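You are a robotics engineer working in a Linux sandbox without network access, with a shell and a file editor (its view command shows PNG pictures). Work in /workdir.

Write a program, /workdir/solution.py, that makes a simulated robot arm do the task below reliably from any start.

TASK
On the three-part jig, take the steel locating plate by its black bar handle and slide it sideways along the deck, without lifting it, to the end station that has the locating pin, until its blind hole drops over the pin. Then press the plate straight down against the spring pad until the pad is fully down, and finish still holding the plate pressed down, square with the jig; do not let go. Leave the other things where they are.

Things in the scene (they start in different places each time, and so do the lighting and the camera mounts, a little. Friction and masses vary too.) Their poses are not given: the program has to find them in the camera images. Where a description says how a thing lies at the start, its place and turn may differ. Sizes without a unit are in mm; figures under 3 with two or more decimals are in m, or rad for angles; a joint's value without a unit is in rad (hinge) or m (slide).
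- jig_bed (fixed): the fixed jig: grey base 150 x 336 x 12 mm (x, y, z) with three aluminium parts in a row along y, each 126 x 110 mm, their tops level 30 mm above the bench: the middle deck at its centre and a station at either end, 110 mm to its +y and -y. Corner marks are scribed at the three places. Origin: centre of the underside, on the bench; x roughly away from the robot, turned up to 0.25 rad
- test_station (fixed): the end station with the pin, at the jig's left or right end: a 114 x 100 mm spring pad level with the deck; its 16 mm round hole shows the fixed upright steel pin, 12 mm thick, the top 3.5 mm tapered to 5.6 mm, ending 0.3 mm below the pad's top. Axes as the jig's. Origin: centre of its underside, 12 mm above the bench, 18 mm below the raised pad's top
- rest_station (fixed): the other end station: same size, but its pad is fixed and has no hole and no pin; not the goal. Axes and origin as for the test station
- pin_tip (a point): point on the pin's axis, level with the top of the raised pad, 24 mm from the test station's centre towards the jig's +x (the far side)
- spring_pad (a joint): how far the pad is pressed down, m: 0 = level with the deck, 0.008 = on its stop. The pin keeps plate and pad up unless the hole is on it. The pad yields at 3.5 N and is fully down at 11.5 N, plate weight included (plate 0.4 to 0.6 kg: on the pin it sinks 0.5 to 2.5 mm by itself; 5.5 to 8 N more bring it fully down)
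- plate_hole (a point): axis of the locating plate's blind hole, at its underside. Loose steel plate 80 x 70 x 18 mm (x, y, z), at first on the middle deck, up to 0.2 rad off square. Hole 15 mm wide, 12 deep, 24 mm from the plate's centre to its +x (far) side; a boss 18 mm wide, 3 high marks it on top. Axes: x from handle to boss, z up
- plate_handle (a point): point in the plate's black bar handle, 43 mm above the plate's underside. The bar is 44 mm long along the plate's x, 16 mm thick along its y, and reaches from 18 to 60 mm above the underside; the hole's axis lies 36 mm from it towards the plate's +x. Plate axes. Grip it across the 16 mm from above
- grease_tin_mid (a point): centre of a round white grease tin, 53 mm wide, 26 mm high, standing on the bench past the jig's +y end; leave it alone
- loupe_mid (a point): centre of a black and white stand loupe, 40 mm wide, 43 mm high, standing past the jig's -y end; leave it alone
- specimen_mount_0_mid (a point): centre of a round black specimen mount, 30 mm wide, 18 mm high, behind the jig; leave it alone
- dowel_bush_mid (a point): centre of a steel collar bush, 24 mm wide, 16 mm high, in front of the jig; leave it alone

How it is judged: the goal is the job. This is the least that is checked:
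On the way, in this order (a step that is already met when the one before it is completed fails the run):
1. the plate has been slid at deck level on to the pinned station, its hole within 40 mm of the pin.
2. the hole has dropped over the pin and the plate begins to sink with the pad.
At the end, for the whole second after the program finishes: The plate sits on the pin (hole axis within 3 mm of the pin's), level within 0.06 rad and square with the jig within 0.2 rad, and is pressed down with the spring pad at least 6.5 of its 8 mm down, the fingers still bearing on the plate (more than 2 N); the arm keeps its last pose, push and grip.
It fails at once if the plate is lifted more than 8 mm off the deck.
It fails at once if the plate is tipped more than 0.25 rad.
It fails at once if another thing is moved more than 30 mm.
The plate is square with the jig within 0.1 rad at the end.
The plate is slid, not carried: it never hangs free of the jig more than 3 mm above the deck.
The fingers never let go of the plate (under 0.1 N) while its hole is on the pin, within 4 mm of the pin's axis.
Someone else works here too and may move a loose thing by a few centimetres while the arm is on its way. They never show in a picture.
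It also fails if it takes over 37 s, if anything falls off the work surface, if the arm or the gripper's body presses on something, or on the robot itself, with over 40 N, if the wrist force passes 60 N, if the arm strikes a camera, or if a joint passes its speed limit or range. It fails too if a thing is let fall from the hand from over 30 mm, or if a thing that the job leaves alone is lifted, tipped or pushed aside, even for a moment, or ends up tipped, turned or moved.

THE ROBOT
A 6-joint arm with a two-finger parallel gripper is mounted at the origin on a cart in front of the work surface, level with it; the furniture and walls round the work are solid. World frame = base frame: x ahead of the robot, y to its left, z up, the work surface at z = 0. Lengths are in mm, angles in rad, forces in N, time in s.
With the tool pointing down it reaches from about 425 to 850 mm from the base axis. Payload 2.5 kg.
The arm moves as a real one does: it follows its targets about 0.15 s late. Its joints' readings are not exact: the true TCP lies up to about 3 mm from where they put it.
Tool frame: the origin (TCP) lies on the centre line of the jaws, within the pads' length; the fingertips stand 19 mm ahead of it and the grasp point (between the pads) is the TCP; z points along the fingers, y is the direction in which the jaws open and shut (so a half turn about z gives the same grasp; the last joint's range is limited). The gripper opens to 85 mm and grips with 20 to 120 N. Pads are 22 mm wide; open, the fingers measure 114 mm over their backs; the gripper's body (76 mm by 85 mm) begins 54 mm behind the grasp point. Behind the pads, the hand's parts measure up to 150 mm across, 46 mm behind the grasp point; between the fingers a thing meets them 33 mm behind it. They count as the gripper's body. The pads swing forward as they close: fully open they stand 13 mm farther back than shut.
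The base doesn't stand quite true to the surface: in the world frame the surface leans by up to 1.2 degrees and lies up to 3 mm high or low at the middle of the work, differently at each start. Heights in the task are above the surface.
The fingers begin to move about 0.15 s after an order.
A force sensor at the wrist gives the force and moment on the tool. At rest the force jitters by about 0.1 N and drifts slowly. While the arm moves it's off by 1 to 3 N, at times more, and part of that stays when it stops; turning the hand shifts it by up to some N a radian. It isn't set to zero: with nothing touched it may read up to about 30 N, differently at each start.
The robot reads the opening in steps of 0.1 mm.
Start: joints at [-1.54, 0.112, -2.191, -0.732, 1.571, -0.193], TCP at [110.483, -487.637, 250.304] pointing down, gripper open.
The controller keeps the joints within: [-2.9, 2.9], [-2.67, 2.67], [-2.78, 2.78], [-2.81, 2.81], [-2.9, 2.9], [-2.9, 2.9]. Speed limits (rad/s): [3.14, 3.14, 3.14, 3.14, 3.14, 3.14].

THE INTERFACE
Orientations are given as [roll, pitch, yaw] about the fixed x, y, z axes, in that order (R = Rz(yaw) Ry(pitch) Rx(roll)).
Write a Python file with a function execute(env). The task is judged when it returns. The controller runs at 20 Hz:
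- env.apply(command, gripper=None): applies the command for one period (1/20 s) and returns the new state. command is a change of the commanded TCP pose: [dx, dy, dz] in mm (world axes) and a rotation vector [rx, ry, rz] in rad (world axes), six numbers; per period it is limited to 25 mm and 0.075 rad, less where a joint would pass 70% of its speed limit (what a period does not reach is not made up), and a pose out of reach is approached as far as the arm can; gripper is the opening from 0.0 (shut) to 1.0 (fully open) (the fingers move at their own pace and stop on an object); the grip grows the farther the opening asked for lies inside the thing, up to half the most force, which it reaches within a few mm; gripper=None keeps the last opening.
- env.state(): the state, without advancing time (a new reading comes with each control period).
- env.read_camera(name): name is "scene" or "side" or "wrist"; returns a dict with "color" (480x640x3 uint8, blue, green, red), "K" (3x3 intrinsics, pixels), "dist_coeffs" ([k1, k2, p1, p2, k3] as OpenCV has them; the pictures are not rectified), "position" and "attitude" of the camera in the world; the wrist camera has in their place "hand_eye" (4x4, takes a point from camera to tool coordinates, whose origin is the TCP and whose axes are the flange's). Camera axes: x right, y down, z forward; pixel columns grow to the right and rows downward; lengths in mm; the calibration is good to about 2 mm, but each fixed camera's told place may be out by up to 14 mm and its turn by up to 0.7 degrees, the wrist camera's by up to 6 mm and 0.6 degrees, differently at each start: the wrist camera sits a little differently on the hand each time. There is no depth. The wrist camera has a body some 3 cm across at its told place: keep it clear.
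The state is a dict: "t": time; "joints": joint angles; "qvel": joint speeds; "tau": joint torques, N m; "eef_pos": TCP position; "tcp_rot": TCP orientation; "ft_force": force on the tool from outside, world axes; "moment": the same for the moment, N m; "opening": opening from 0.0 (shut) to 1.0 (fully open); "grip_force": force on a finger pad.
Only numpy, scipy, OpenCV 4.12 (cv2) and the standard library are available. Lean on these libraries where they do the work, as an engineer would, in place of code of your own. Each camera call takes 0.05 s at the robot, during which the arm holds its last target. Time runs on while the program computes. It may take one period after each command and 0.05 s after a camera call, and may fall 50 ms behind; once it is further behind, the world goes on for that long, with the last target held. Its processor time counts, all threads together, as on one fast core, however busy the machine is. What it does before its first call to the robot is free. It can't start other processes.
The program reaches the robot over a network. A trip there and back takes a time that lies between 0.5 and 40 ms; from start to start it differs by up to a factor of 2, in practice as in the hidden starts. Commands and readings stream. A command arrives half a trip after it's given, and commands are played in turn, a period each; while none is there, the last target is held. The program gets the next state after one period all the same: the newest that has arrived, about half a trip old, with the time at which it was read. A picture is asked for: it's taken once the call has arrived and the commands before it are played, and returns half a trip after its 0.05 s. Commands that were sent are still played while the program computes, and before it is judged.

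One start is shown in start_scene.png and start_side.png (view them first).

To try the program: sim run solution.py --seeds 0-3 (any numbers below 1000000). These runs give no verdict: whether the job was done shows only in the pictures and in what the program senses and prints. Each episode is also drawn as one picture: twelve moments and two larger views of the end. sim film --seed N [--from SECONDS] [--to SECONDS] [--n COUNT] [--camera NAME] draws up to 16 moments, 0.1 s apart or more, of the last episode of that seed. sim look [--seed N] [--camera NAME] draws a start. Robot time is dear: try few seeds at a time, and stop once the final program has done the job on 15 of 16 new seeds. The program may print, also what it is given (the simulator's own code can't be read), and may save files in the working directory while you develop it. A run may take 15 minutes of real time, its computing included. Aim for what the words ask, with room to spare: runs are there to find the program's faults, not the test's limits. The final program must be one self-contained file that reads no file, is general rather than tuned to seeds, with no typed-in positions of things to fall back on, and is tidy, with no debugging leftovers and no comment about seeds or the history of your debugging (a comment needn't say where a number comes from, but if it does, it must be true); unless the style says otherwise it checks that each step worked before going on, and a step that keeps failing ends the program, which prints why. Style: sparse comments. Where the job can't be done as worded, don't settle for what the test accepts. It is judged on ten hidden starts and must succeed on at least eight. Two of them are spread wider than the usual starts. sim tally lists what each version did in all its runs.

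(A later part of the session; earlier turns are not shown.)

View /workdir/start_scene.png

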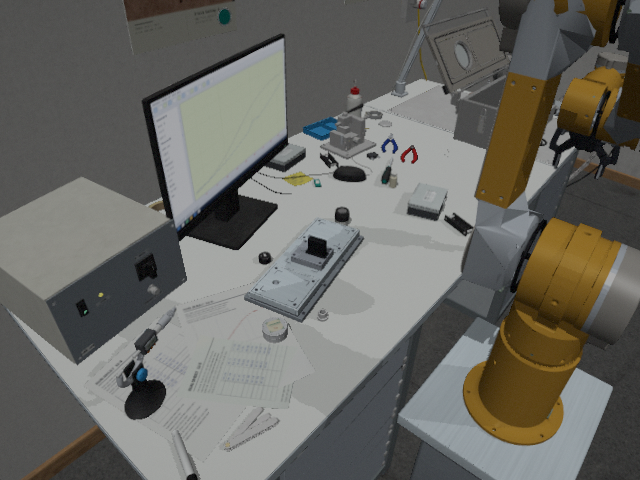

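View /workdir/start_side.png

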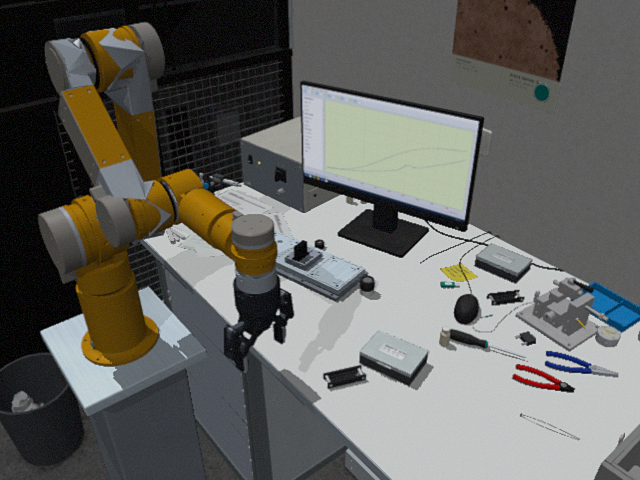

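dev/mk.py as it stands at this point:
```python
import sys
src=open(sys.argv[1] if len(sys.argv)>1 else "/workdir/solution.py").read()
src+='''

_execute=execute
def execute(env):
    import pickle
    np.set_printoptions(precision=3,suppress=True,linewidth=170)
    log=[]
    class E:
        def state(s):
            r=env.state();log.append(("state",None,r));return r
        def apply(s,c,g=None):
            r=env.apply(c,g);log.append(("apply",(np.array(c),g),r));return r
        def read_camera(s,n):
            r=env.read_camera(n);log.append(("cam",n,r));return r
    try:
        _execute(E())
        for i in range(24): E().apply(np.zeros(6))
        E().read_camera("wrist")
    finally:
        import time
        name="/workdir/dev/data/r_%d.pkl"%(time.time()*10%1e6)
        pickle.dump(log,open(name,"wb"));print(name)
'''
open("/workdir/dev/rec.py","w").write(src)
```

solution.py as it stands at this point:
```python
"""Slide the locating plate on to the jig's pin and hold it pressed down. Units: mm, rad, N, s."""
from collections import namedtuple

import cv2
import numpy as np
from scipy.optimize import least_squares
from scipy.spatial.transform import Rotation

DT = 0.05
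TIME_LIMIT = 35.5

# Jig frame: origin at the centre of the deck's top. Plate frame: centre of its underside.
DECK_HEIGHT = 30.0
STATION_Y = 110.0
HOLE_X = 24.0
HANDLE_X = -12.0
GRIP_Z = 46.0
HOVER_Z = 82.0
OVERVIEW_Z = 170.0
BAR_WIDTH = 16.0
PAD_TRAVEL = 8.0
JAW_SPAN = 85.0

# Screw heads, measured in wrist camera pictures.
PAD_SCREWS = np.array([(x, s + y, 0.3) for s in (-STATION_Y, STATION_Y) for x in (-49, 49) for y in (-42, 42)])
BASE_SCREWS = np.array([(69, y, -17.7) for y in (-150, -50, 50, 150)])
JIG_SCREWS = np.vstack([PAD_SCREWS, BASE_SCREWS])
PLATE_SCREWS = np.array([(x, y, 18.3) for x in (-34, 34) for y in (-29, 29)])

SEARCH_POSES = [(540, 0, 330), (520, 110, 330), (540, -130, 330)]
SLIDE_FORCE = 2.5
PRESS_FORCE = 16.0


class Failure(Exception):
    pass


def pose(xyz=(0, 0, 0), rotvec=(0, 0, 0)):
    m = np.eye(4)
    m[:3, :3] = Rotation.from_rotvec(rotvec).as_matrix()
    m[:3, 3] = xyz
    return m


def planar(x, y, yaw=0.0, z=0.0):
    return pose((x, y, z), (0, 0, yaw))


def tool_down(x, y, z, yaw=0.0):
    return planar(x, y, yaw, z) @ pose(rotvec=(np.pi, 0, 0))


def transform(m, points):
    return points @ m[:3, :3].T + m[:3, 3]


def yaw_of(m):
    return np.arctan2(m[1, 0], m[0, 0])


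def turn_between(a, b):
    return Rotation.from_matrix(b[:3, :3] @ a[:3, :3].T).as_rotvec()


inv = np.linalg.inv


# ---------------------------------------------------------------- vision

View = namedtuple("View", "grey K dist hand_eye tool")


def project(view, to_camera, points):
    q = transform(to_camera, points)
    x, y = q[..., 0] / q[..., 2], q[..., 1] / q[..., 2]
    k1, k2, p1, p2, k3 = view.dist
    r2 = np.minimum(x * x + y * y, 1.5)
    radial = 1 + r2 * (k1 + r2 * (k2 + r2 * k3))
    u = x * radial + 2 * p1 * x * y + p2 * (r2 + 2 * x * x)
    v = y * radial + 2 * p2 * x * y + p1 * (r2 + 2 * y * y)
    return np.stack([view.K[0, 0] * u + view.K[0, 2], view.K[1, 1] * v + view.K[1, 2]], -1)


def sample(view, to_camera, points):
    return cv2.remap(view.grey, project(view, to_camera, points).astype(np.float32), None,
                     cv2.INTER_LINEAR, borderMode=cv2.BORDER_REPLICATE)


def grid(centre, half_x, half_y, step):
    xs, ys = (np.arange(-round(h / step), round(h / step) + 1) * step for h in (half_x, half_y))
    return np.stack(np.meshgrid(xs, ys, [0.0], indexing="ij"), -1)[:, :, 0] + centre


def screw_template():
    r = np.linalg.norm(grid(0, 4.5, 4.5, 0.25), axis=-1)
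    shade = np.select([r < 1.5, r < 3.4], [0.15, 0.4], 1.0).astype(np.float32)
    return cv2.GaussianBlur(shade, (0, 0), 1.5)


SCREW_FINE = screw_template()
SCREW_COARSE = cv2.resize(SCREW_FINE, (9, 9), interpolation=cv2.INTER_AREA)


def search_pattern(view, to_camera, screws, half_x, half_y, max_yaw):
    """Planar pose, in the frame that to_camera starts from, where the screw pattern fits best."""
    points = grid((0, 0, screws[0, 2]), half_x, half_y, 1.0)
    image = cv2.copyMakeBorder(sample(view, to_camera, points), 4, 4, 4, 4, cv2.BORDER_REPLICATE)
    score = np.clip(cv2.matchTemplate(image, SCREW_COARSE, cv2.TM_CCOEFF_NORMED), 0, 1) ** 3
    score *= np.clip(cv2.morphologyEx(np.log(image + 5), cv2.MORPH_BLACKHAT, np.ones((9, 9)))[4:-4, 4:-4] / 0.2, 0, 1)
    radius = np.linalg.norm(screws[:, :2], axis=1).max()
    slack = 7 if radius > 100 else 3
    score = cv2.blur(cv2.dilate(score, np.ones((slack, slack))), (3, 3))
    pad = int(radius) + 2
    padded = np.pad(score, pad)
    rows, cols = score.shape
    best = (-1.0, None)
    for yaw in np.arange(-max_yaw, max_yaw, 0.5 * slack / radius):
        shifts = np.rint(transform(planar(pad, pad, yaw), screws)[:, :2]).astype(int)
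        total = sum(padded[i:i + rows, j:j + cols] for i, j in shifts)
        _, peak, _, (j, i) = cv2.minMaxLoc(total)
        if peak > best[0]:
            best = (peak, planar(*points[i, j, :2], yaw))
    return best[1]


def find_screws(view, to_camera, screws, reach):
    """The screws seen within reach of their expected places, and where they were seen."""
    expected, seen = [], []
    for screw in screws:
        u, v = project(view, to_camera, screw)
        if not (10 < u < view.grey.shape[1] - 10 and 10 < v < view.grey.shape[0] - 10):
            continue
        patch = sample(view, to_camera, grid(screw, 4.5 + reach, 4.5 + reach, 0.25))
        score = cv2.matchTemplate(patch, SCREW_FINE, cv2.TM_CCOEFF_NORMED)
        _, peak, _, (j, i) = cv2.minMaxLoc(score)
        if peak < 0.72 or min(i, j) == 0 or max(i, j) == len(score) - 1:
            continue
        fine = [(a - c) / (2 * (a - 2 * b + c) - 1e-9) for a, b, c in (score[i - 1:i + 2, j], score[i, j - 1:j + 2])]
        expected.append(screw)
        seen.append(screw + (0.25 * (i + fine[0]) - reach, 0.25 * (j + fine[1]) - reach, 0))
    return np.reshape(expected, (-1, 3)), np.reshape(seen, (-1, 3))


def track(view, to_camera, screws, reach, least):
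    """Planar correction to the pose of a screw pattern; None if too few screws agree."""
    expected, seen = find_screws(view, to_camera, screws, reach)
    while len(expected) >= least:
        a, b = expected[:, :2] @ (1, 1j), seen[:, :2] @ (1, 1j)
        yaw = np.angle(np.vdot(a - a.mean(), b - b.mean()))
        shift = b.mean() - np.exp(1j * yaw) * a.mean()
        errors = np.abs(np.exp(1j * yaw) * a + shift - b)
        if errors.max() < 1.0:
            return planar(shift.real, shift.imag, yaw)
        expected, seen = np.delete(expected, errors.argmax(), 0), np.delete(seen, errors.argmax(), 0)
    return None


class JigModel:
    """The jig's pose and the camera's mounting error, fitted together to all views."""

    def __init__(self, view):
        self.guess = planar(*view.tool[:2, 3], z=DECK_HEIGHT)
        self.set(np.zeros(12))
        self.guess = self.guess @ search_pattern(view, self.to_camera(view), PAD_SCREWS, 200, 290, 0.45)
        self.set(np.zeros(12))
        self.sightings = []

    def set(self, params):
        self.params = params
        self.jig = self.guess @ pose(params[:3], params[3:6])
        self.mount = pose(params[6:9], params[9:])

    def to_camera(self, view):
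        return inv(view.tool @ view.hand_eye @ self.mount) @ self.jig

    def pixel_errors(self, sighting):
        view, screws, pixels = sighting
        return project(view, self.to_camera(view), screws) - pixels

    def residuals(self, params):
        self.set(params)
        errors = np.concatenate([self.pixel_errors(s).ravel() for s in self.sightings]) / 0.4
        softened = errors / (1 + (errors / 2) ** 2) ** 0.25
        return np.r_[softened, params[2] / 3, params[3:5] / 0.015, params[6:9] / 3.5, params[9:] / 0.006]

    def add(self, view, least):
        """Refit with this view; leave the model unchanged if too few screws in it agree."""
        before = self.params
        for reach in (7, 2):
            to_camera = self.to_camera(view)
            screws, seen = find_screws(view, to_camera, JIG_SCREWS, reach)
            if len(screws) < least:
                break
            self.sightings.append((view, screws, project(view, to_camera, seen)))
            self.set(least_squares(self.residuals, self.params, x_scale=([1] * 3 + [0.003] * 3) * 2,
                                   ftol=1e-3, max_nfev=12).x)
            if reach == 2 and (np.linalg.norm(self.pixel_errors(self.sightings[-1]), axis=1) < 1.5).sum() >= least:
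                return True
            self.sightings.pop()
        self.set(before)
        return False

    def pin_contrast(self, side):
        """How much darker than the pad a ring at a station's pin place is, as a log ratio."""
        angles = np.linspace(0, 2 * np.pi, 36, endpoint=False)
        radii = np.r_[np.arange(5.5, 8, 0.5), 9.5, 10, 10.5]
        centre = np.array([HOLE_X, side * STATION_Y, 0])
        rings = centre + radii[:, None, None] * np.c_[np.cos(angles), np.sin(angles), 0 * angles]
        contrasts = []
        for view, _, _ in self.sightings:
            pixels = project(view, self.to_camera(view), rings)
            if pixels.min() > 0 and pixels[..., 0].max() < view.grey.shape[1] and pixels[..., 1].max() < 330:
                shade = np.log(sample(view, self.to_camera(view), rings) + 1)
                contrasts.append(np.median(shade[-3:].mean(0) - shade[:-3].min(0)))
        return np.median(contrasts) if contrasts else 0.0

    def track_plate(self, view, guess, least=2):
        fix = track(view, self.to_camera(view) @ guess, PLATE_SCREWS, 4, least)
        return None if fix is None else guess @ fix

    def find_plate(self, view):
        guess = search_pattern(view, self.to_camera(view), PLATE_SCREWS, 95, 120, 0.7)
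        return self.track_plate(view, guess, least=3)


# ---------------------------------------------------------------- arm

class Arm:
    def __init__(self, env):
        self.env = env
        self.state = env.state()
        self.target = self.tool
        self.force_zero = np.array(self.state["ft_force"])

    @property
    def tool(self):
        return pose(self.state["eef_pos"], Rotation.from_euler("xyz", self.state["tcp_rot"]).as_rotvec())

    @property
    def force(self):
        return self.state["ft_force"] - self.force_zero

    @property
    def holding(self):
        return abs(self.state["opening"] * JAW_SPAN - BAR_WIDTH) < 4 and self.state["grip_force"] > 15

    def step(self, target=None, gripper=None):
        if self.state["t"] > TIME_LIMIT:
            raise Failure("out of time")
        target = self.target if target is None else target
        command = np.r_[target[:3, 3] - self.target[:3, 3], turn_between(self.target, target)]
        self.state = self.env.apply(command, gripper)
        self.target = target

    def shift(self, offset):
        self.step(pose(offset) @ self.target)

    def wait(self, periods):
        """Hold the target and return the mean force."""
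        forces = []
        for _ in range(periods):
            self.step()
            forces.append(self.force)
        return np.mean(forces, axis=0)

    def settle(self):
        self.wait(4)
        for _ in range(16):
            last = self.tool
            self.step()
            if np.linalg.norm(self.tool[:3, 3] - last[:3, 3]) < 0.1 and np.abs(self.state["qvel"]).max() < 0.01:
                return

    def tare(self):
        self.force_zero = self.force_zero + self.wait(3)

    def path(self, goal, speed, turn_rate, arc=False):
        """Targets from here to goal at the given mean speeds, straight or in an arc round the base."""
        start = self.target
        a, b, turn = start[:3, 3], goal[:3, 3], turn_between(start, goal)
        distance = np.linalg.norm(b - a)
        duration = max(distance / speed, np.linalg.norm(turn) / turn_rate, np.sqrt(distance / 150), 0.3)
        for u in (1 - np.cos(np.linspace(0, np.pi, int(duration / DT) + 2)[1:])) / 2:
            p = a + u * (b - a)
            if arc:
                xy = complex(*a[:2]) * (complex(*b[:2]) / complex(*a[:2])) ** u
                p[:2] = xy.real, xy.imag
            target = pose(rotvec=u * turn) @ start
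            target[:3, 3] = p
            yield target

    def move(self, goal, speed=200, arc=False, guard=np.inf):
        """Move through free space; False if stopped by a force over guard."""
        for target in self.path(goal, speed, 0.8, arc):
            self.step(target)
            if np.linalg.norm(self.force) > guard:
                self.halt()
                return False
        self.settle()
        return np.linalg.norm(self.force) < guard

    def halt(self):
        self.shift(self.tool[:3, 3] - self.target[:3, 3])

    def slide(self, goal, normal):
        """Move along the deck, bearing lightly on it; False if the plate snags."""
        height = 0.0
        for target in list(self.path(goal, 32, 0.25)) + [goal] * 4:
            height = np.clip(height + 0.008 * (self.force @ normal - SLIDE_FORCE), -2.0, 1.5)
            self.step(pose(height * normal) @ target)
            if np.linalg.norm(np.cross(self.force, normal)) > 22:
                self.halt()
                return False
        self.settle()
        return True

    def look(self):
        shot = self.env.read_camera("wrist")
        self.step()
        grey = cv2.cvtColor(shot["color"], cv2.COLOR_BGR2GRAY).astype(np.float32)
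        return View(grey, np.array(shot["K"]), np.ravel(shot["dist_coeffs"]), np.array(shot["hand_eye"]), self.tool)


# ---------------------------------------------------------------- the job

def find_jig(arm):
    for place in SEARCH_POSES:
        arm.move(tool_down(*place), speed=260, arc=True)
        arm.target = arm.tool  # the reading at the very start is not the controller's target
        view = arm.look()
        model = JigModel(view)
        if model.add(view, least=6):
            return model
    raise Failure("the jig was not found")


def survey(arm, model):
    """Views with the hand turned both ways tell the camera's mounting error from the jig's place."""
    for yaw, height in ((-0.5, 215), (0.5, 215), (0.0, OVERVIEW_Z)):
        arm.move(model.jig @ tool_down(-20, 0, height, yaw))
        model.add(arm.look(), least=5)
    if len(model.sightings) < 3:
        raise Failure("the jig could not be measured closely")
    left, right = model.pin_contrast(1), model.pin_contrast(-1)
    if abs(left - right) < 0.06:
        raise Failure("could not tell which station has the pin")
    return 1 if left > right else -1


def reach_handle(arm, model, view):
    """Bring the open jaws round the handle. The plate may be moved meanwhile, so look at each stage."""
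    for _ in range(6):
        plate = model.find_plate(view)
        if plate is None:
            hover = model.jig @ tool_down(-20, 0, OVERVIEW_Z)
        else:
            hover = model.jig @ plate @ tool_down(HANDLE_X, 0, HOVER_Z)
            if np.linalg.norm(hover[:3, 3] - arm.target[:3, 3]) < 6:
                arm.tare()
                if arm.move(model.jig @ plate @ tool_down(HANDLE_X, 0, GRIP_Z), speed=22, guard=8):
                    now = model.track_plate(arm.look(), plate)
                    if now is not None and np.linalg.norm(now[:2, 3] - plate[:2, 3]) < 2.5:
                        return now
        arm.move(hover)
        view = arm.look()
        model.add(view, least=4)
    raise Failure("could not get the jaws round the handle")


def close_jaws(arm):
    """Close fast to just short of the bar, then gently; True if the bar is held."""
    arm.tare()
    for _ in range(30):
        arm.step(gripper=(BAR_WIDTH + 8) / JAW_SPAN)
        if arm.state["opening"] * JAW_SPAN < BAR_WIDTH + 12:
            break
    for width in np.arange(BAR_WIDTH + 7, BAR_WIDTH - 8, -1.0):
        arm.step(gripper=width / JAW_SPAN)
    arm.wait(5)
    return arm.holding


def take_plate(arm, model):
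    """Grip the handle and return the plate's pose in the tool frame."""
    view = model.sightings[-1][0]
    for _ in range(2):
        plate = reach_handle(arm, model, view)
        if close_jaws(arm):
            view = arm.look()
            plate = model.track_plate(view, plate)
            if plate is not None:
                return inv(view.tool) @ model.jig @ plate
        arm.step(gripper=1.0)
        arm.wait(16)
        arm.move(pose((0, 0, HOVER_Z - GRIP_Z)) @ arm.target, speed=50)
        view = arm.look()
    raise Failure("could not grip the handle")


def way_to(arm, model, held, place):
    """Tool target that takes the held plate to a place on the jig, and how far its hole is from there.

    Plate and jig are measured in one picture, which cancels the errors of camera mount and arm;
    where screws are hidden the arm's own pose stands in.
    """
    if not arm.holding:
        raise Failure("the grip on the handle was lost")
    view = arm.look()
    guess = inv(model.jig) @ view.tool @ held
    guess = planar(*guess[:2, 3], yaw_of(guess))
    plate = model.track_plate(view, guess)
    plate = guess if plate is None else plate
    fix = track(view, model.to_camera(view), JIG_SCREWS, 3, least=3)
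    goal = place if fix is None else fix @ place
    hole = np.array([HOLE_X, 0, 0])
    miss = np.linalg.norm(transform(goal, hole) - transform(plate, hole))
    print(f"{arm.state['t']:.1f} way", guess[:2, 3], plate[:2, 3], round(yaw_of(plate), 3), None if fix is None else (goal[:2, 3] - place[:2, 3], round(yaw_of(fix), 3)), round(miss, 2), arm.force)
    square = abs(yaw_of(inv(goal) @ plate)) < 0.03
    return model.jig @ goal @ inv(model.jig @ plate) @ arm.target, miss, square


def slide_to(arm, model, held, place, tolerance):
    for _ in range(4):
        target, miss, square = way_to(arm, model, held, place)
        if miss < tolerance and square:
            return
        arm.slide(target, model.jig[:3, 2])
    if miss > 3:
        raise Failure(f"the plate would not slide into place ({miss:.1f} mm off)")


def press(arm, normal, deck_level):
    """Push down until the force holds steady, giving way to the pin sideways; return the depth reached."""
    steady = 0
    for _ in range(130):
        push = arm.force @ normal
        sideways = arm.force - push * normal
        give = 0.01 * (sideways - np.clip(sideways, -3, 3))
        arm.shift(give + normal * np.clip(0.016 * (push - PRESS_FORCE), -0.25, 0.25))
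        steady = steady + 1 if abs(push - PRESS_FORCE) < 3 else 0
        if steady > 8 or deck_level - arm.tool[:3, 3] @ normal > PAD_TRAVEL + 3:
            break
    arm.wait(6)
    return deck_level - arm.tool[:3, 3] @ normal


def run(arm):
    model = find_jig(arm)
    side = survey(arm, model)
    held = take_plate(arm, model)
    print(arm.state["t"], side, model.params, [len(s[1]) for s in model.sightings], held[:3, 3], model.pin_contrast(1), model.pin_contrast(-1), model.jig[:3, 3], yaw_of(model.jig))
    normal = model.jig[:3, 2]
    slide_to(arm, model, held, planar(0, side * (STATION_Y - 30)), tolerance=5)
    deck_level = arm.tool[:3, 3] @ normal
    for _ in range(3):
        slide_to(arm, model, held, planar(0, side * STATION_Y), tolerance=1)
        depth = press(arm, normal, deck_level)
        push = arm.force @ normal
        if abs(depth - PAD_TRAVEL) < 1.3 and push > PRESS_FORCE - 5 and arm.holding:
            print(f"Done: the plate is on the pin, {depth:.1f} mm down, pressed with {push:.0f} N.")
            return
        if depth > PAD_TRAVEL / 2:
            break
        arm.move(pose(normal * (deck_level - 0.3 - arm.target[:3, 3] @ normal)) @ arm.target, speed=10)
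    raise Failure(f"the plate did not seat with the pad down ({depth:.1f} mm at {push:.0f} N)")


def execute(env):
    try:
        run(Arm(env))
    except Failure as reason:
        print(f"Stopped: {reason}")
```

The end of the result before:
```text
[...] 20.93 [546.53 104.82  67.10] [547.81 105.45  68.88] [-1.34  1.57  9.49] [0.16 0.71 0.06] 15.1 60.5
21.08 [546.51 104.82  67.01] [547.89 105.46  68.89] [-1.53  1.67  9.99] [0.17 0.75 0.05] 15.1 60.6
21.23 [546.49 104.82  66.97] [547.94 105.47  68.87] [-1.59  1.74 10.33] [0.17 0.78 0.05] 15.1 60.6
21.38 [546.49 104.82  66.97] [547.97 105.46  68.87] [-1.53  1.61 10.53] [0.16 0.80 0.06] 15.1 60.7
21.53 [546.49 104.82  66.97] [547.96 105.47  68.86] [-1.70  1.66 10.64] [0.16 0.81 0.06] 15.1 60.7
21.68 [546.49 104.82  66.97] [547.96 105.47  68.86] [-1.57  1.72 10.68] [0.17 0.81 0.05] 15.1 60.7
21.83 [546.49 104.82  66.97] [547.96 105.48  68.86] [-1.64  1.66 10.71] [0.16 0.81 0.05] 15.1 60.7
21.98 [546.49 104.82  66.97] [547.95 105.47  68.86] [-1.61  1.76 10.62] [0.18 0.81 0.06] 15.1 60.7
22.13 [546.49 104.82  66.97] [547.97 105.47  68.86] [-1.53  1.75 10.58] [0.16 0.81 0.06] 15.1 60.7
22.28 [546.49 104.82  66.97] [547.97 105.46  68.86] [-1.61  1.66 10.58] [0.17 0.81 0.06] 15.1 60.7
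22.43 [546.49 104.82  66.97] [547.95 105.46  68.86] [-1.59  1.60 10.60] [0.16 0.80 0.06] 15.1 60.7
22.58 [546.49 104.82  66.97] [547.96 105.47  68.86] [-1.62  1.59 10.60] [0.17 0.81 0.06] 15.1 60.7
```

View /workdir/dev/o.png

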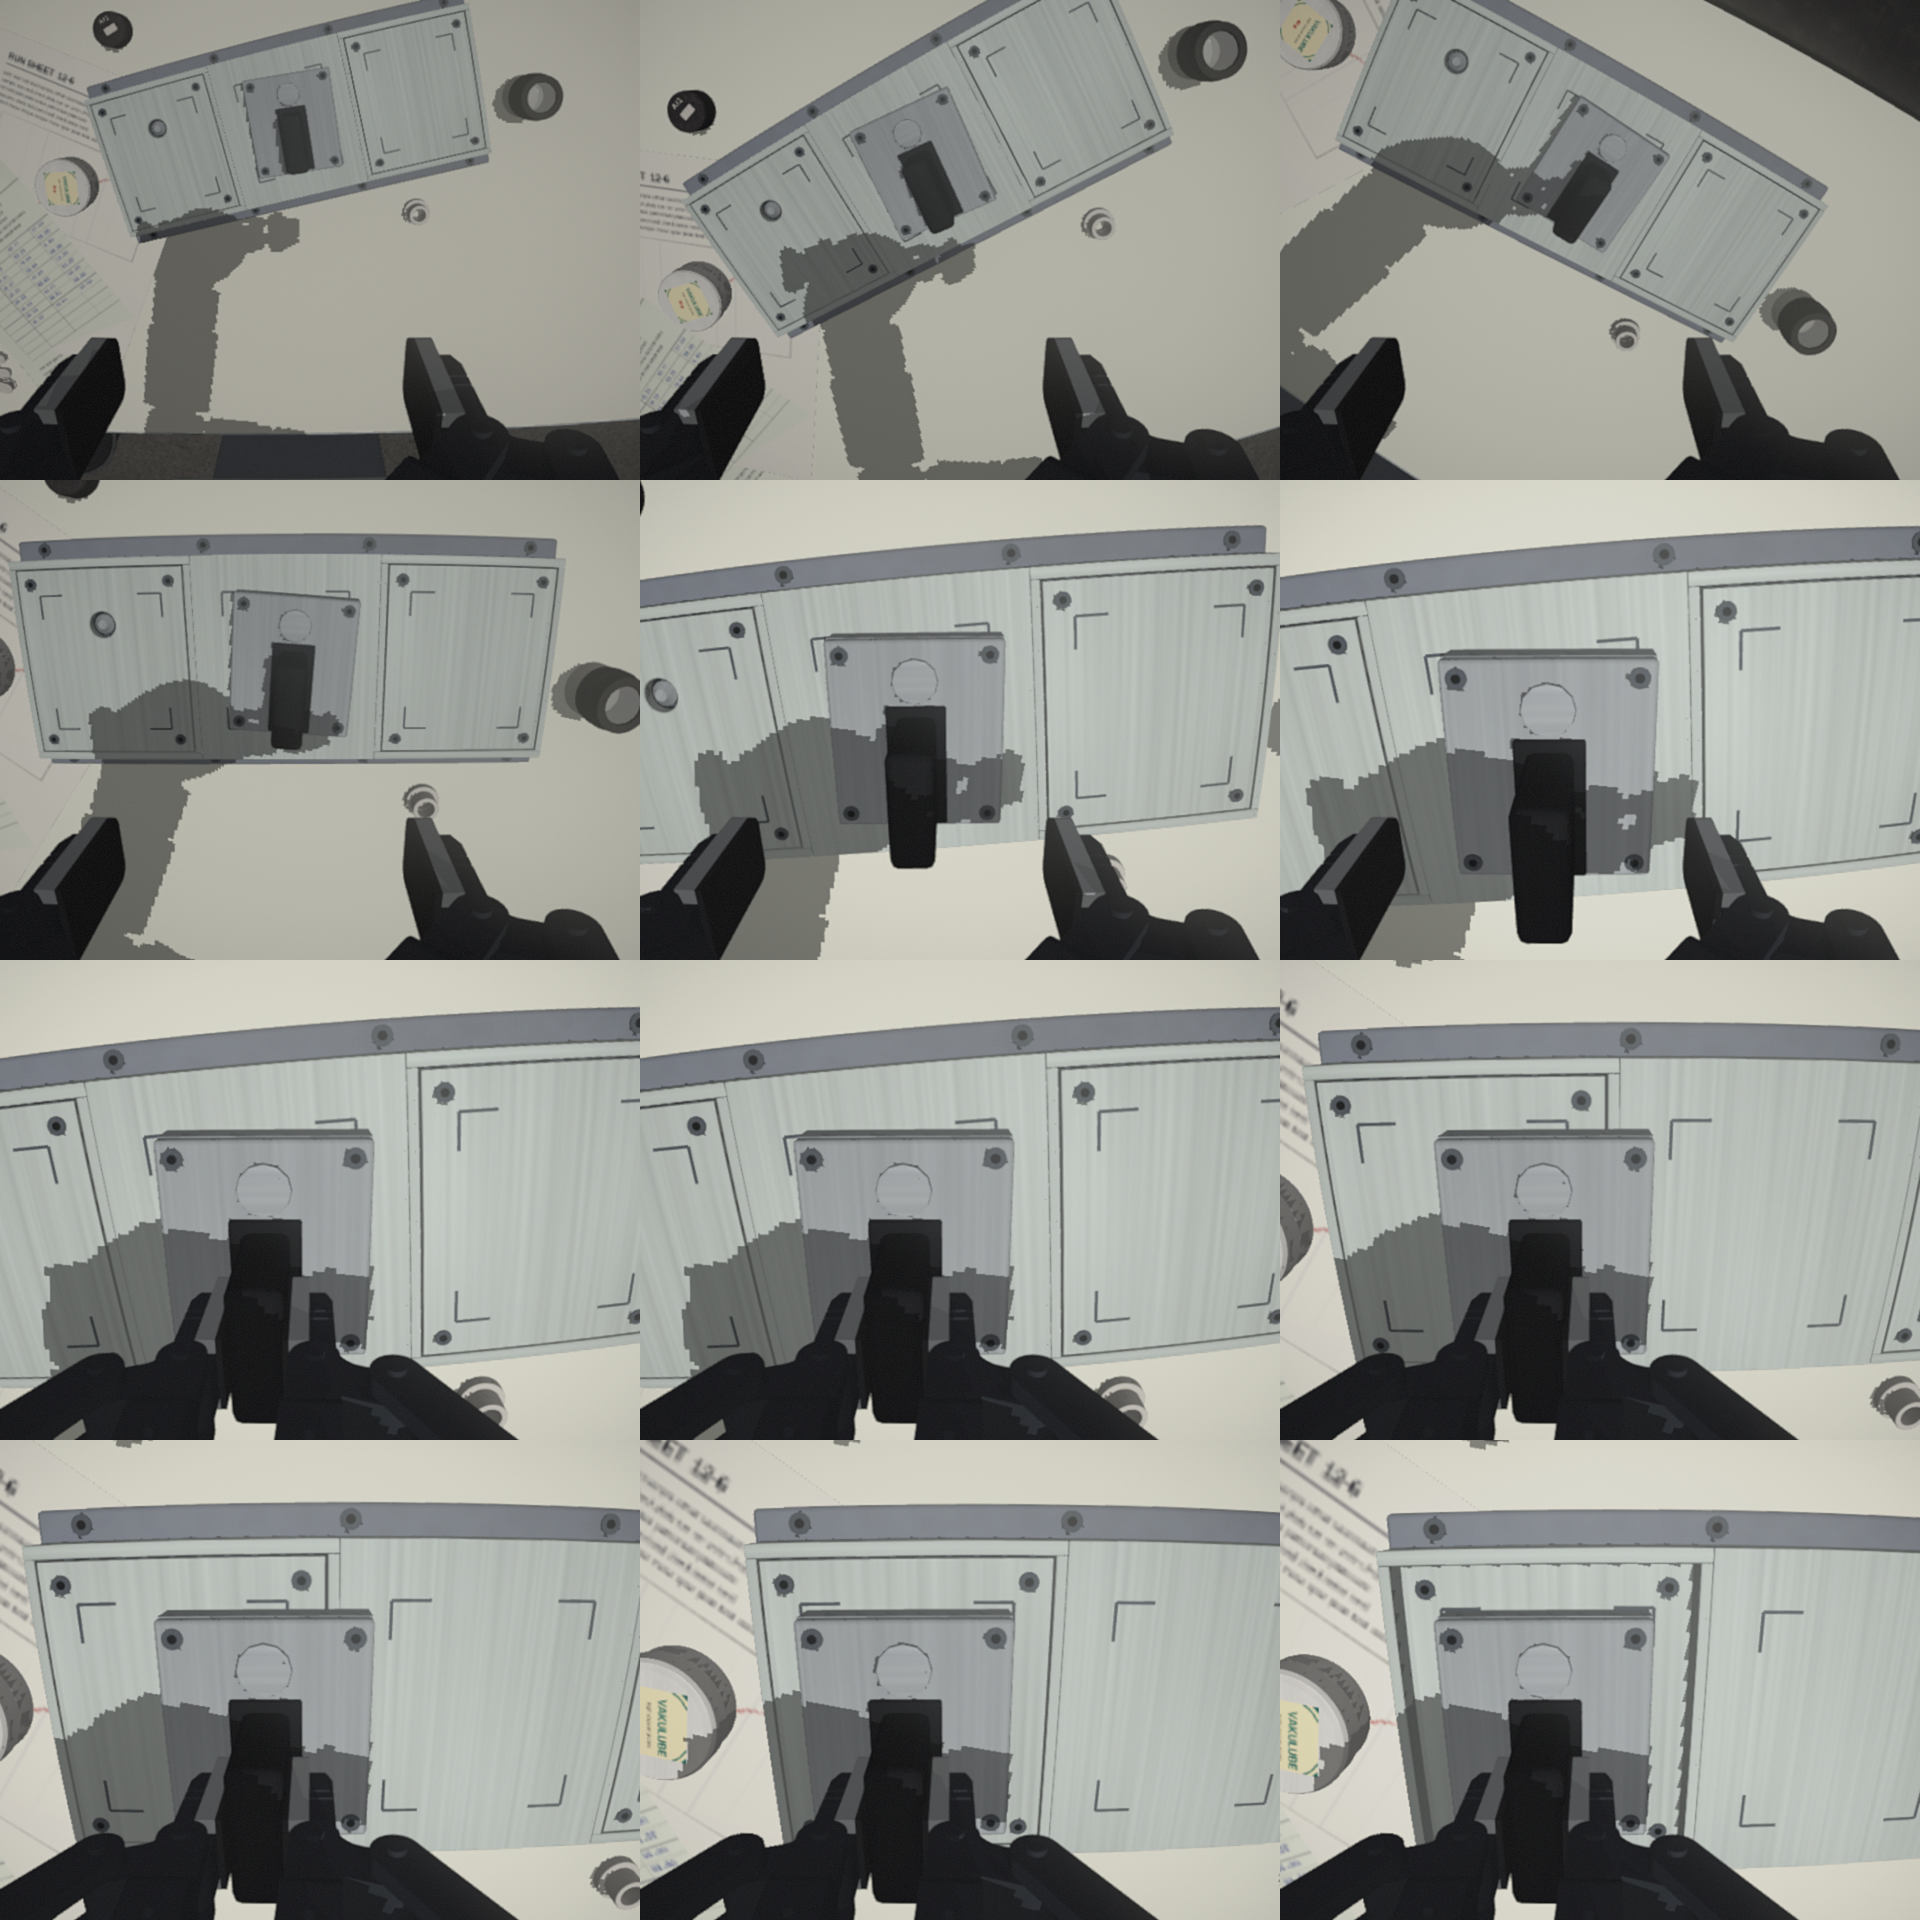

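```bash
cd /workdir; sed -i 's/^        plate = model.find_plate(view)$/        plate = model.find_plate(view)\n        print("plate", arm.state["t"], None if plate is None else (plate[:2, 3], round(yaw_of(plate), 3)))/' solution.py; python3 dev/mk.py; sim run dev/rec.py --seeds 4,5,8,10,11
```

View /workdir/pics/film_7_2.png

```text
seed 4: ran (23.97 s, 0.05 s of it while the program computed)
  peaks (forces smoothed over 0.04 s; joint_speed as a share of its limit): {'wrist_N': 17.43, 'joint_speed': 0.39}
  printed:
    plate 7.9083 (array([-0.499, -1.639]), np.float64(0.195))
    plate 9.1833 (array([-0.35 , -1.726]), np.float64(0.193))
    13.25 -1 [-0.391  0.463  0.339 -0.007  0.012  0.002 -1.708  0.142 -0.84  -0.     0.002  0.01 ] [12, 10, 10, 12, 8] [11.593 -0.923 46.65 ] 0.002988577 0.8814106 [567.802 -51.129  30.339] -0.20717291707830893
    13.4 way [-0.501 -0.573] [-0.497 -0.574] 0.187 (array([-0.105,  0.097]), np.float64(-0.0)) 83.8 [-0.814 -0.345  1.825]
    16.4 way [ -0.847 -79.591] [ -0.752 -79.557] 0.003 (array([ 0.214, -0.201]), np.float64(0.0)) 1.19 [-0.021  1.062 -0.12 ]
    16.6 way [ -0.852 -79.581] [ -0.754 -79.546] 0.003 (array([ 0.223, -0.189]), np.float64(0.0)) 30.71 [ 0.012  0.987 -0.153]
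    18.1 way [   0.798 -110.261] [   0.946 -110.271] -0.0 (array([ 0.2  , -0.525]), np.float64(0.003)) 0.77 [ 0.342  0.546 -1.304]
    Done: the plate is on the pin, 8.1 mm down, pressed with 16 N.
    /workdir/dev/data/r_142766.pkl
seed 5: ran (24.58 s)
  peaks (forces smoothed over 0.04 s; joint_speed as a share of its limit): {'wrist_N': 17.38, 'joint_speed': 0.37}
  printed:
    plate 8.075 (array([-6.3  , -1.696]), np.float64(0.158))
    plate 9.4667 (array([-6.387, -1.624]), np.float64(0.159))
    13.5333 1 [-3.43   1.644  1.498  0.019  0.003 -0.003 -2.867  2.8    0.345 -0.003  0.002 -0.002] [12, 10, 9, 12, 6] [11.919 -0.338 46.474] 1.131325 0.0020079613 [473.705 109.258  31.498] -0.10275991836442158
    13.7 way [-6.252 -0.876] [-6.264 -0.871] 0.157 (array([ 0.106, -0.109]), np.float64(0.0)) 77.3 [-0.451 -0.24   1.866]
    16.9 way [-0.425 80.055] [-0.352 79.991] -0.001 (array([ 0.156, -0.037]), np.float64(0.001)) 0.51 [-0.38  -0.989  1.362]
    17.0 way [-0.406 80.055] [-0.33  79.978] -0.001 (array([ 0.134, -0.068]), np.float64(0.001)) 30.01 [-0.419 -0.861  1.148]
    18.5 way [  0.329 109.869] [  0.412 109.838] 0.001 (array([0.06 , 0.052]), np.float64(0.0)) 0.4 [-0.143 -0.641 -0.331]
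    Done: the plate is on the pin, 8.1 mm down, pressed with 16 N.
    /workdir/dev/data/r_142773.pkl
seed 8: ran (23.68 s)
  peaks (forces smoothed over 0.04 s; joint_speed as a share of its limit): {'wrist_N': 17.84, 'joint_speed': 0.39}
  printed:
    plate 7.575 (array([-6.06, -7.61]), np.float64(0.125))
    plate 8.8667 (array([-5.983, -7.594]), np.float64(0.124))
    12.9917 -1 [ 4.631 -0.534  1.23   0.     0.008  0.008  1.151 -3.346  1.391 -0.002 -0.003 -0.005] [12, 10, 10, 12, 9] [11.849 -0.321 46.463] 0.002147317 1.1151059 [457.665 -16.586  31.23 ] 0.14969380162971507
    13.1 way [-5.783 -6.938] [-5.77  -6.941] 0.125 (array([ 0.019, -0.087]), np.float64(-0.0)) 76.37 [-0.497 -0.174  2.317]
    16.0 way [ -0.246 -79.782] [ -0.212 -79.806] 0.0 (array([-0.025, -0.402]), np.float64(-0.001)) 0.66 [-0.932  1.356  5.785]
    16.1 way [ -0.246 -79.792] [ -0.214 -79.816] 0.0 (array([-0.055, -0.411]), np.float64(-0.001)) 30.63 [-0.926  1.522  5.711]
    17.7 way [  -0.279 -110.549] [  -0.249 -110.549] -0.001 (array([-0.073, -0.561]), np.float64(-0.0)) 0.18 [-0.802  0.185 -0.893]
    Done: the plate is on the pin, 8.0 mm down, pressed with 16 N.
    /workdir/dev/data/r_142760.pkl
seed 10: ran (24.1 s)
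  peaks (forces smoothed over 0.04 s; joint_speed as a share of its limit): {'wrist_N': 17.81, 'joint_speed': 0.38}
  printed:
    plate 7.5667 (array([-3.96 ,  1.874]), np.float64(0.133))
    plate 8.8583 (array([-3.956,  1.809]), np.float64(0.131))
    12.9583 -1 [ 5.099 -4.079 -1.763  0.005  0.014 -0.009  1.888 -4.973 -0.226 -0.003  0.005  0.009] [12, 10, 10, 12, 7] [11.931 -0.532 46.647] -0.0030033588 1.0668163 [ 573.446 -101.553   28.237] -0.1741539394040069
    13.1 way [-3.722  2.722] [-3.717  2.723] 0.131 (array([ 0.062, -0.086]), np.float64(0.0)) 86.03 [-0.766 -0.313  1.92 ]
    16.2 way [ -0.273 -79.908] [ -0.318 -79.874] 0.002 (array([ 0.323, -0.346]), np.float64(-0.0)) 0.82 [0.016 2.012 4.595]
    16.4 way [ -0.276 -79.911] [ -0.322 -79.871] 0.002 (array([ 0.326, -0.259]), np.float64(-0.0)) 30.44 [0.187 1.868 4.383]
    17.9 way [   0.172 -110.376] [   0.274 -110.358] -0.0 (array([ 0.436, -0.463]), np.float64(0.001)) 0.18 [-0.663  0.547 -1.035]
    Done: the plate is on the pin, 8.1 mm down, pressed with 16 N.
    /workdir/dev/data/r_142753.pkl
seed 11: ran (24.55 s)
  peaks (forces smoothed over 0.04 s; joint_speed as a share of its limit): {'wrist_N': 17.05, 'joint_speed': 0.39}
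  printed:
    plate 7.9167 (array([0.328, 3.889]), np.float64(-0.145))
    plate 9.2083 (array([0.35 , 3.914]), np.float64(-0.145))
    13.3083 -1 [ 4.463  7.683 -1.054 -0.004 -0.009 -0.006 -1.661 -4.641 -2.814 -0.    -0.008  0.005] [12, 10, 10, 12, 9] [12.02  -0.223 46.502] -0.001691103 0.8459599 [577.056 -14.252  28.946] -0.23656665312661598
    13.4 way [0.623 4.76 ] [0.62  4.766] -0.147 (array([-0.05, -0.12]), np.float64(-0.0)) 81.37 [-0.477 -0.067  1.294]
    16.8 way [ -0.299 -80.326] [ -0.259 -80.281] -0.0 (array([ 0.347, -0.271]), np.float64(-0.0)) 0.61 [0.259 1.119 0.47 ]
    16.9 way [ -0.295 -80.347] [ -0.26  -80.305] -0.0 (array([ 0.345, -0.291]), np.float64(-0.0)) 29.99 [0.26  1.073 0.401]
    18.5 way [   0.468 -110.234] [   0.547 -110.204] -0.0 (array([ 0.541, -0.378]), np.float64(-0.0)) 0.17 [ 0.11   0.724 -1.021]
    Done: the plate is on the pin, 8.1 mm down, pressed with 16 N.
    /workdir/dev/data/r_143174.pkl
seed 4 drawn, picture: /workdir/pics/film_12_4.png
seed 5 drawn, picture: /workdir/pics/film_12_5.png
seed 8 drawn, picture: /workdir/pics/film_12_8.png
seed 10 drawn, picture: /workdir/pics/film_12_10.png
seed 11 drawn, picture: /workdir/pics/film_12_11.png
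5 run
```

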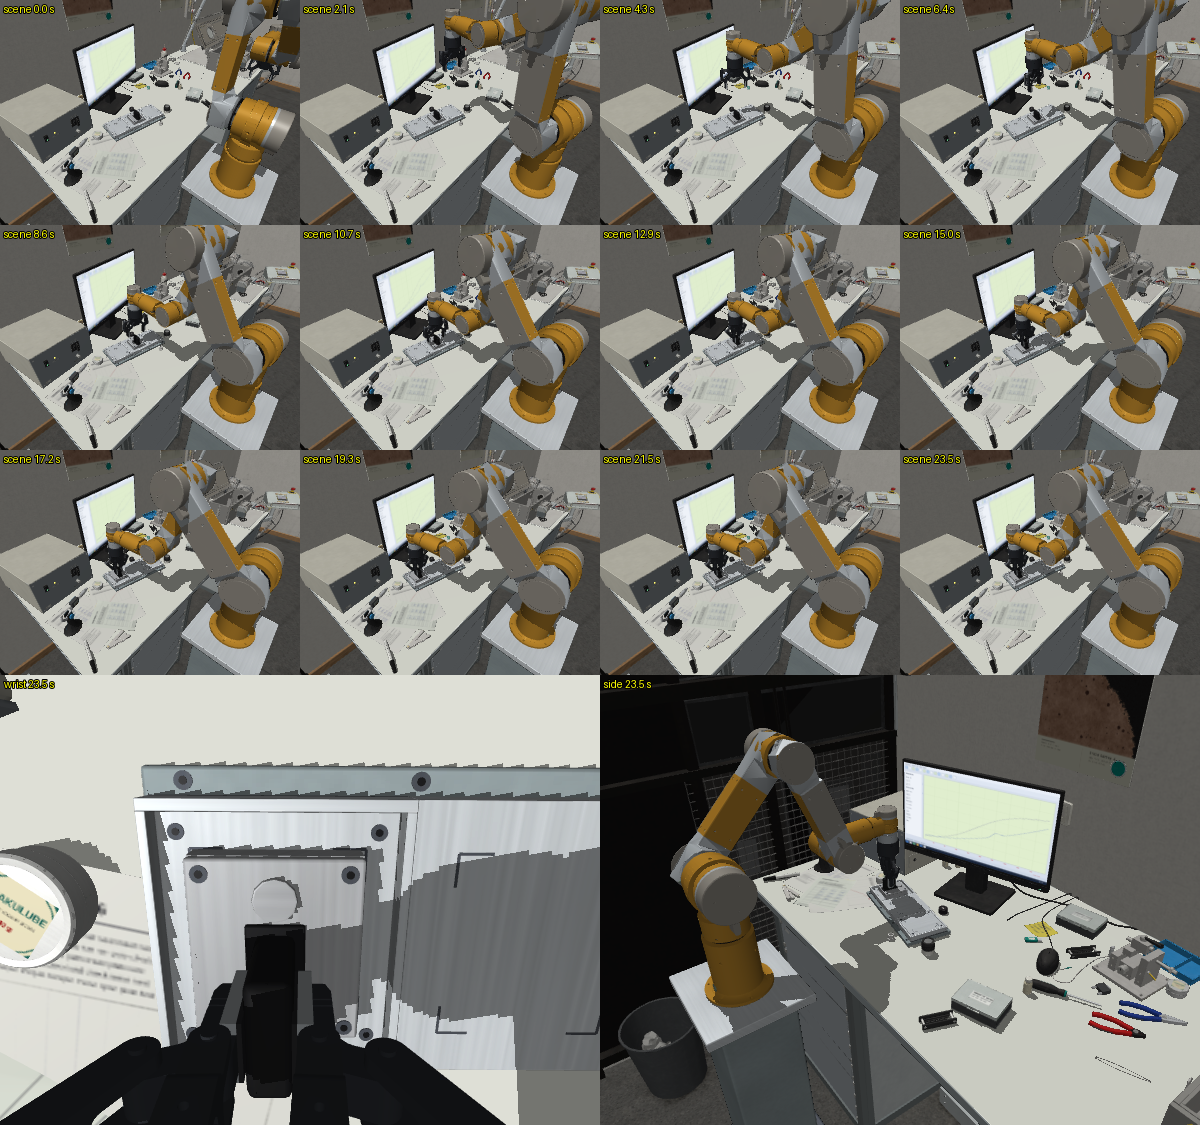

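```bash
cd /workdir; cat > dev/off2.py <<'E'
import sys,pickle,glob,numpy as np,cv2
sys.path.insert(0,"/workdir");from solution import *
np.set_printoptions(precision=1,suppress=True,linewidth=200)
rng=np.random.default_rng(0)
deg={"plain":lambda g:g,"dim+noise":lambda g:np.clip(g*.4+rng.normal(0,3,g.shape),0,255),"haze+blur":lambda g:cv2.GaussianBlur(g,(0,0),1.0)*.5+100+rng.normal(0,2,g.shape),"burnt":lambda g:np.clip(g*1.8,0,255)}
for f in sorted(glob.glob("dev/data/r_*.pkl")):
    log=pickle.load(open(f,"rb"))
    for name,d in deg.items():
        V=[View(d(cv2.cvtColor(r["color"],6).astype("f4")).astype("f4"),r["K"],r["dist_coeffs"],r["hand_eye"],pose(log[i+1][2]["eef_pos"],Rotation.from_euler("xyz",log[i+1][2]["tcp_rot"]).as_rotvec())) for i,(k,a,r) in enumerate(log[:-1]) if k=="cam"]
        m=JigModel(V[0]);ok=[m.add(v,6 if i==0 else 5) for i,v in enumerate(V[:5])]
        ps=[m.find_plate(v) for v in V[:6]]
        print(f[-10:],name.ljust(10),sum(ok),[len(s[1]) for s in m.sightings],m.jig[:3,3],"%.2f %.2f"%(m.pin_contrast(1),m.pin_contrast(-1)),*[None if p is None else p[:2,3] for p in ps])
E
python3 dev/off2.py
```

```text
140895.pkl plain      5 [12, 10, 10, 12, 9] [519.6  59.   33.8] 0.01 0.73 [-11.9   8.5] [-11.9   8.4] [-12.    8.6] [-12.    8.4] [-12.    8.5] [-11.9   8.4]
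140895.pkl dim+noise  5 [12, 10, 10, 12, 9] [519.6  59.   34.1] 0.03 0.73 [-11.9   8.5] [-11.9   8.4] [-12.    8.6] [-12.    8.4] [-12.    8.5] [-12.    8.4]
140895.pkl haze+blur  5 [12, 10, 10, 12, 9] [519.6  59.   33.8] 0.01 0.18 [-11.9   8.5] [-11.9   8.4] [-11.9   8.6] [-12.    8.5] [-12.    8.4] [-11.9   8.4]
140895.pkl burnt      5 [12, 10, 10, 12, 9] [519.6  59.   33.8] 0.00 0.59 [-11.9   8.5] [-11.9   8.4] [-12.    8.6] [-12.    8.4] [-12.    8.5] [-11.9   8.4]
142094.pkl plain      5 [12, 10, 10, 12, 8] [576.8   4.7  30.6] 1.31 0.01 [-8.4 -1.6] [-8.4 -1.7] [-8.5 -1.5] [-8.5 -1.6] [-8.4 -1.6] [-8.2 -1.6]
142094.pkl dim+noise  5 [12, 10, 10, 12, 8] [576.8   4.8  30.5] 1.32 0.04 [-8.4 -1.6] [-8.4 -1.7] [-8.5 -1.6] [-8.5 -1.6] [-8.4 -1.6] [-8.3 -1.6]
142094.pkl haze+blur  5 [12, 10, 10, 12, 8] [576.8   4.7  30.6] 0.37 0.01 [-8.4 -1.6] [-8.4 -1.7] [-8.5 -1.5] [-8.4 -1.6] [-8.4 -1.6] [-8.2 -1.6]
142094.pkl burnt      5 [12, 10, 10, 12, 8] [576.8   4.7  30.6] 1.14 0.01 [-8.4 -1.6] [-8.4 -1.7] [-8.5 -1.5] [-8.4 -1.6] [-8.4 -1.6] [-8.2 -1.6]
142102.pkl plain      5 [11, 10, 10, 12, 9] [582.5   0.9  30.8] 0.77 0.01 [ 1.  -4.1] [ 0.9 -4.3] [ 1.  -4.2] [ 0.8 -3.8] [ 0.9 -4.1] [ 0.7 -4.2]
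142102.pkl dim+noise  5 [11, 10, 10, 12, 9] [582.5   0.9  30.6] 0.75 0.02 [ 0.9 -4.1] [ 0.9 -4.3] [ 1.  -4.2] [ 0.9 -3.8] [ 0.9 -4.1] [ 0.7 -4.1]
142102.pkl haze+blur  5 [11, 10, 10, 12, 9] [582.5   1.   30.8] 0.23 0.01 [ 0.9 -4.1] [ 0.9 -4.3] [ 0.9 -4.2] [ 0.8 -3.8] [ 1.  -4.1] [ 0.8 -4.2]
142102.pkl burnt      5 [11, 10, 10, 12, 9] [582.5   0.9  30.8] 0.72 0.00 [ 1.  -4.1] [ 0.9 -4.3] [ 1.  -4.2] [ 0.8 -3.8] [ 0.9 -4.1] [ 0.7 -4.1]
142753.pkl plain      5 [12, 10, 10, 12, 7] [ 573.4 -101.6   28.2] -0.00 1.07 [-4.1  2. ] [-3.8  1.6] [-4.2  1.7] [-3.9  1.8] [-4.   1.8] [-3.9  1.8]
142753.pkl dim+noise  5 [12, 10, 10, 12, 7] [ 573.5 -101.5   28.2] 0.04 1.06 [-4.  2.] [-3.8  1.6] [-4.1  1.7] [-3.9  1.8] [-3.9  1.8] [-3.9  1.8]
142753.pkl haze+blur  5 [12, 10, 10, 12, 7] [ 573.4 -101.6   28.4] 0.01 0.34 [-4.1  2. ] [-3.8  1.6] [-4.1  1.7] [-3.9  1.8] [-3.9  1.8] [-3.8  1.8]
142753.pkl burnt      5 [12, 10, 10, 12, 7] [ 573.4 -101.5   28.2] 0.00 0.91 [-4.1  2. ] [-3.8  1.6] [-4.2  1.7] [-3.9  1.8] [-4.   1.8] [-3.9  1.8]
142760.pkl plain      5 [12, 10, 10, 12, 9] [457.7 -16.6  31.2] 0.00 1.12 [-5.9 -7.6] [-6.  -7.8] [-6.  -7.5] [-6.  -7.6] [-6.  -7.6] [-5.9 -7.7]
142760.pkl dim+noise  5 [12, 10, 10, 12, 9] [457.7 -16.6  31.3] 0.02 1.06 [-5.9 -7.6] [-6.  -7.8] [-6.  -7.5] [-6.  -7.6] [-6.  -7.6] [-5.9 -7.7]
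142760.pkl haze+blur  5 [12, 10, 10, 12, 9] [457.7 -16.6  31.1] 0.01 0.34 [-5.9 -7.6] [-6.1 -7.8] [-6.  -7.5] [-6.1 -7.7] [-6.  -7.6] [-5.9 -7.8]
142760.pkl burnt      5 [12, 10, 10, 12, 9] [457.7 -16.6  31.2] 0.00 0.88 [-5.9 -7.6] [-6.  -7.8] [-6.  -7.5] [-6.  -7.6] [-6.  -7.6] [-5.9 -7.7]
142766.pkl plain      5 [12, 10, 10, 12, 8] [567.8 -51.1  30.3] 0.00 0.88 [-0.6 -1.5] [-0.5 -1.8] [-0.7 -1.7] [-0.5 -1.7] [-0.4 -1.7] [-0.4 -1.7]
142766.pkl dim+noise  5 [12, 10, 10, 12, 8] [567.8 -51.1  30.4] 0.03 0.88 [-0.6 -1.6] [-0.5 -1.8] [-0.6 -1.7] [-0.5 -1.7] [-0.4 -1.7] [-0.4 -1.6]
142766.pkl haze+blur  5 [12, 10, 10, 12, 8] [567.8 -51.1  30.3] 0.01 0.28 [-0.6 -1.5] [-0.5 -1.9] [-0.6 -1.7] [-0.5 -1.7] [-0.3 -1.7] [-0.3 -1.7]
142766.pkl burnt      5 [12, 10, 10, 12, 8] [567.8 -51.1  30.3] 0.00 0.77 [-0.6 -1.5] [-0.5 -1.8] [-0.7 -1.7] [-0.5 -1.7] [-0.4 -1.7] [-0.4 -1.6]
142773.pkl plain      5 [12, 10, 9, 12, 6] [473.7 109.3  31.5] 1.13 0.00 [-6.4 -1.8] [-6.5 -1.5] [-6.7 -1.2] [-6.3 -1.6] [-6.4 -1.6] [-6.3 -1.6]
142773.pkl dim+noise  5 [12, 10, 9, 12, 6] [473.7 109.2  31.5] 1.14 0.02 [-6.5 -1.7] [-6.5 -1.5] [-6.7 -1.2] [-6.3 -1.6] [-6.4 -1.6] [-6.3 -1.6]
142773.pkl haze+blur  5 [12, 10, 9, 12, 6] [473.6 109.3  31.6] 0.33 0.01 [-6.4 -1.8] [-6.4 -1.5] [-6.7 -1.1] [-6.4 -1.5] [-6.4 -1.6] [-6.3 -1.6]
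142773.pkl burnt      5 [12, 10, 9, 12, 6] [473.7 109.3  31.5] 0.94 0.00 [-6.4 -1.8] [-6.5 -1.5] [-6.7 -1.2] [-6.4 -1.6] [-6.4 -1.6] [-6.3 -1.6]
143174.pkl plain      5 [12, 10, 10, 12, 9] [577.1 -14.3  28.9] -0.00 0.85 [0.4 4. ] [0.3 3.9] [0.2 4. ] [0.2 3.9] [0.3 3.9] [0.4 3.7]
143174.pkl dim+noise  5 [12, 10, 10, 12, 9] [577.1 -14.2  29. ] 0.03 0.86 [0.3 4. ] [0.3 3.9] [0.2 4. ] [0.2 3.8] [0.4 3.9] [0.4 3.7]
143174.pkl haze+blur  5 [12, 10, 10, 12, 9] [577.1 -14.3  29. ] 0.01 0.25 [0.4 4. ] [0.3 3.9] [0.2 4. ] [0.2 3.9] [0.4 3.9] [0.4 3.7]
143174.pkl burnt      5 [12, 10, 10, 12, 9] [577.1 -14.3  28.9] 0.00 0.82 [0.4 4. ] [0.3 3.9] [0.2 4. ] [0.2 3.9] [0.3 3.9] [0.4 3.7]
```

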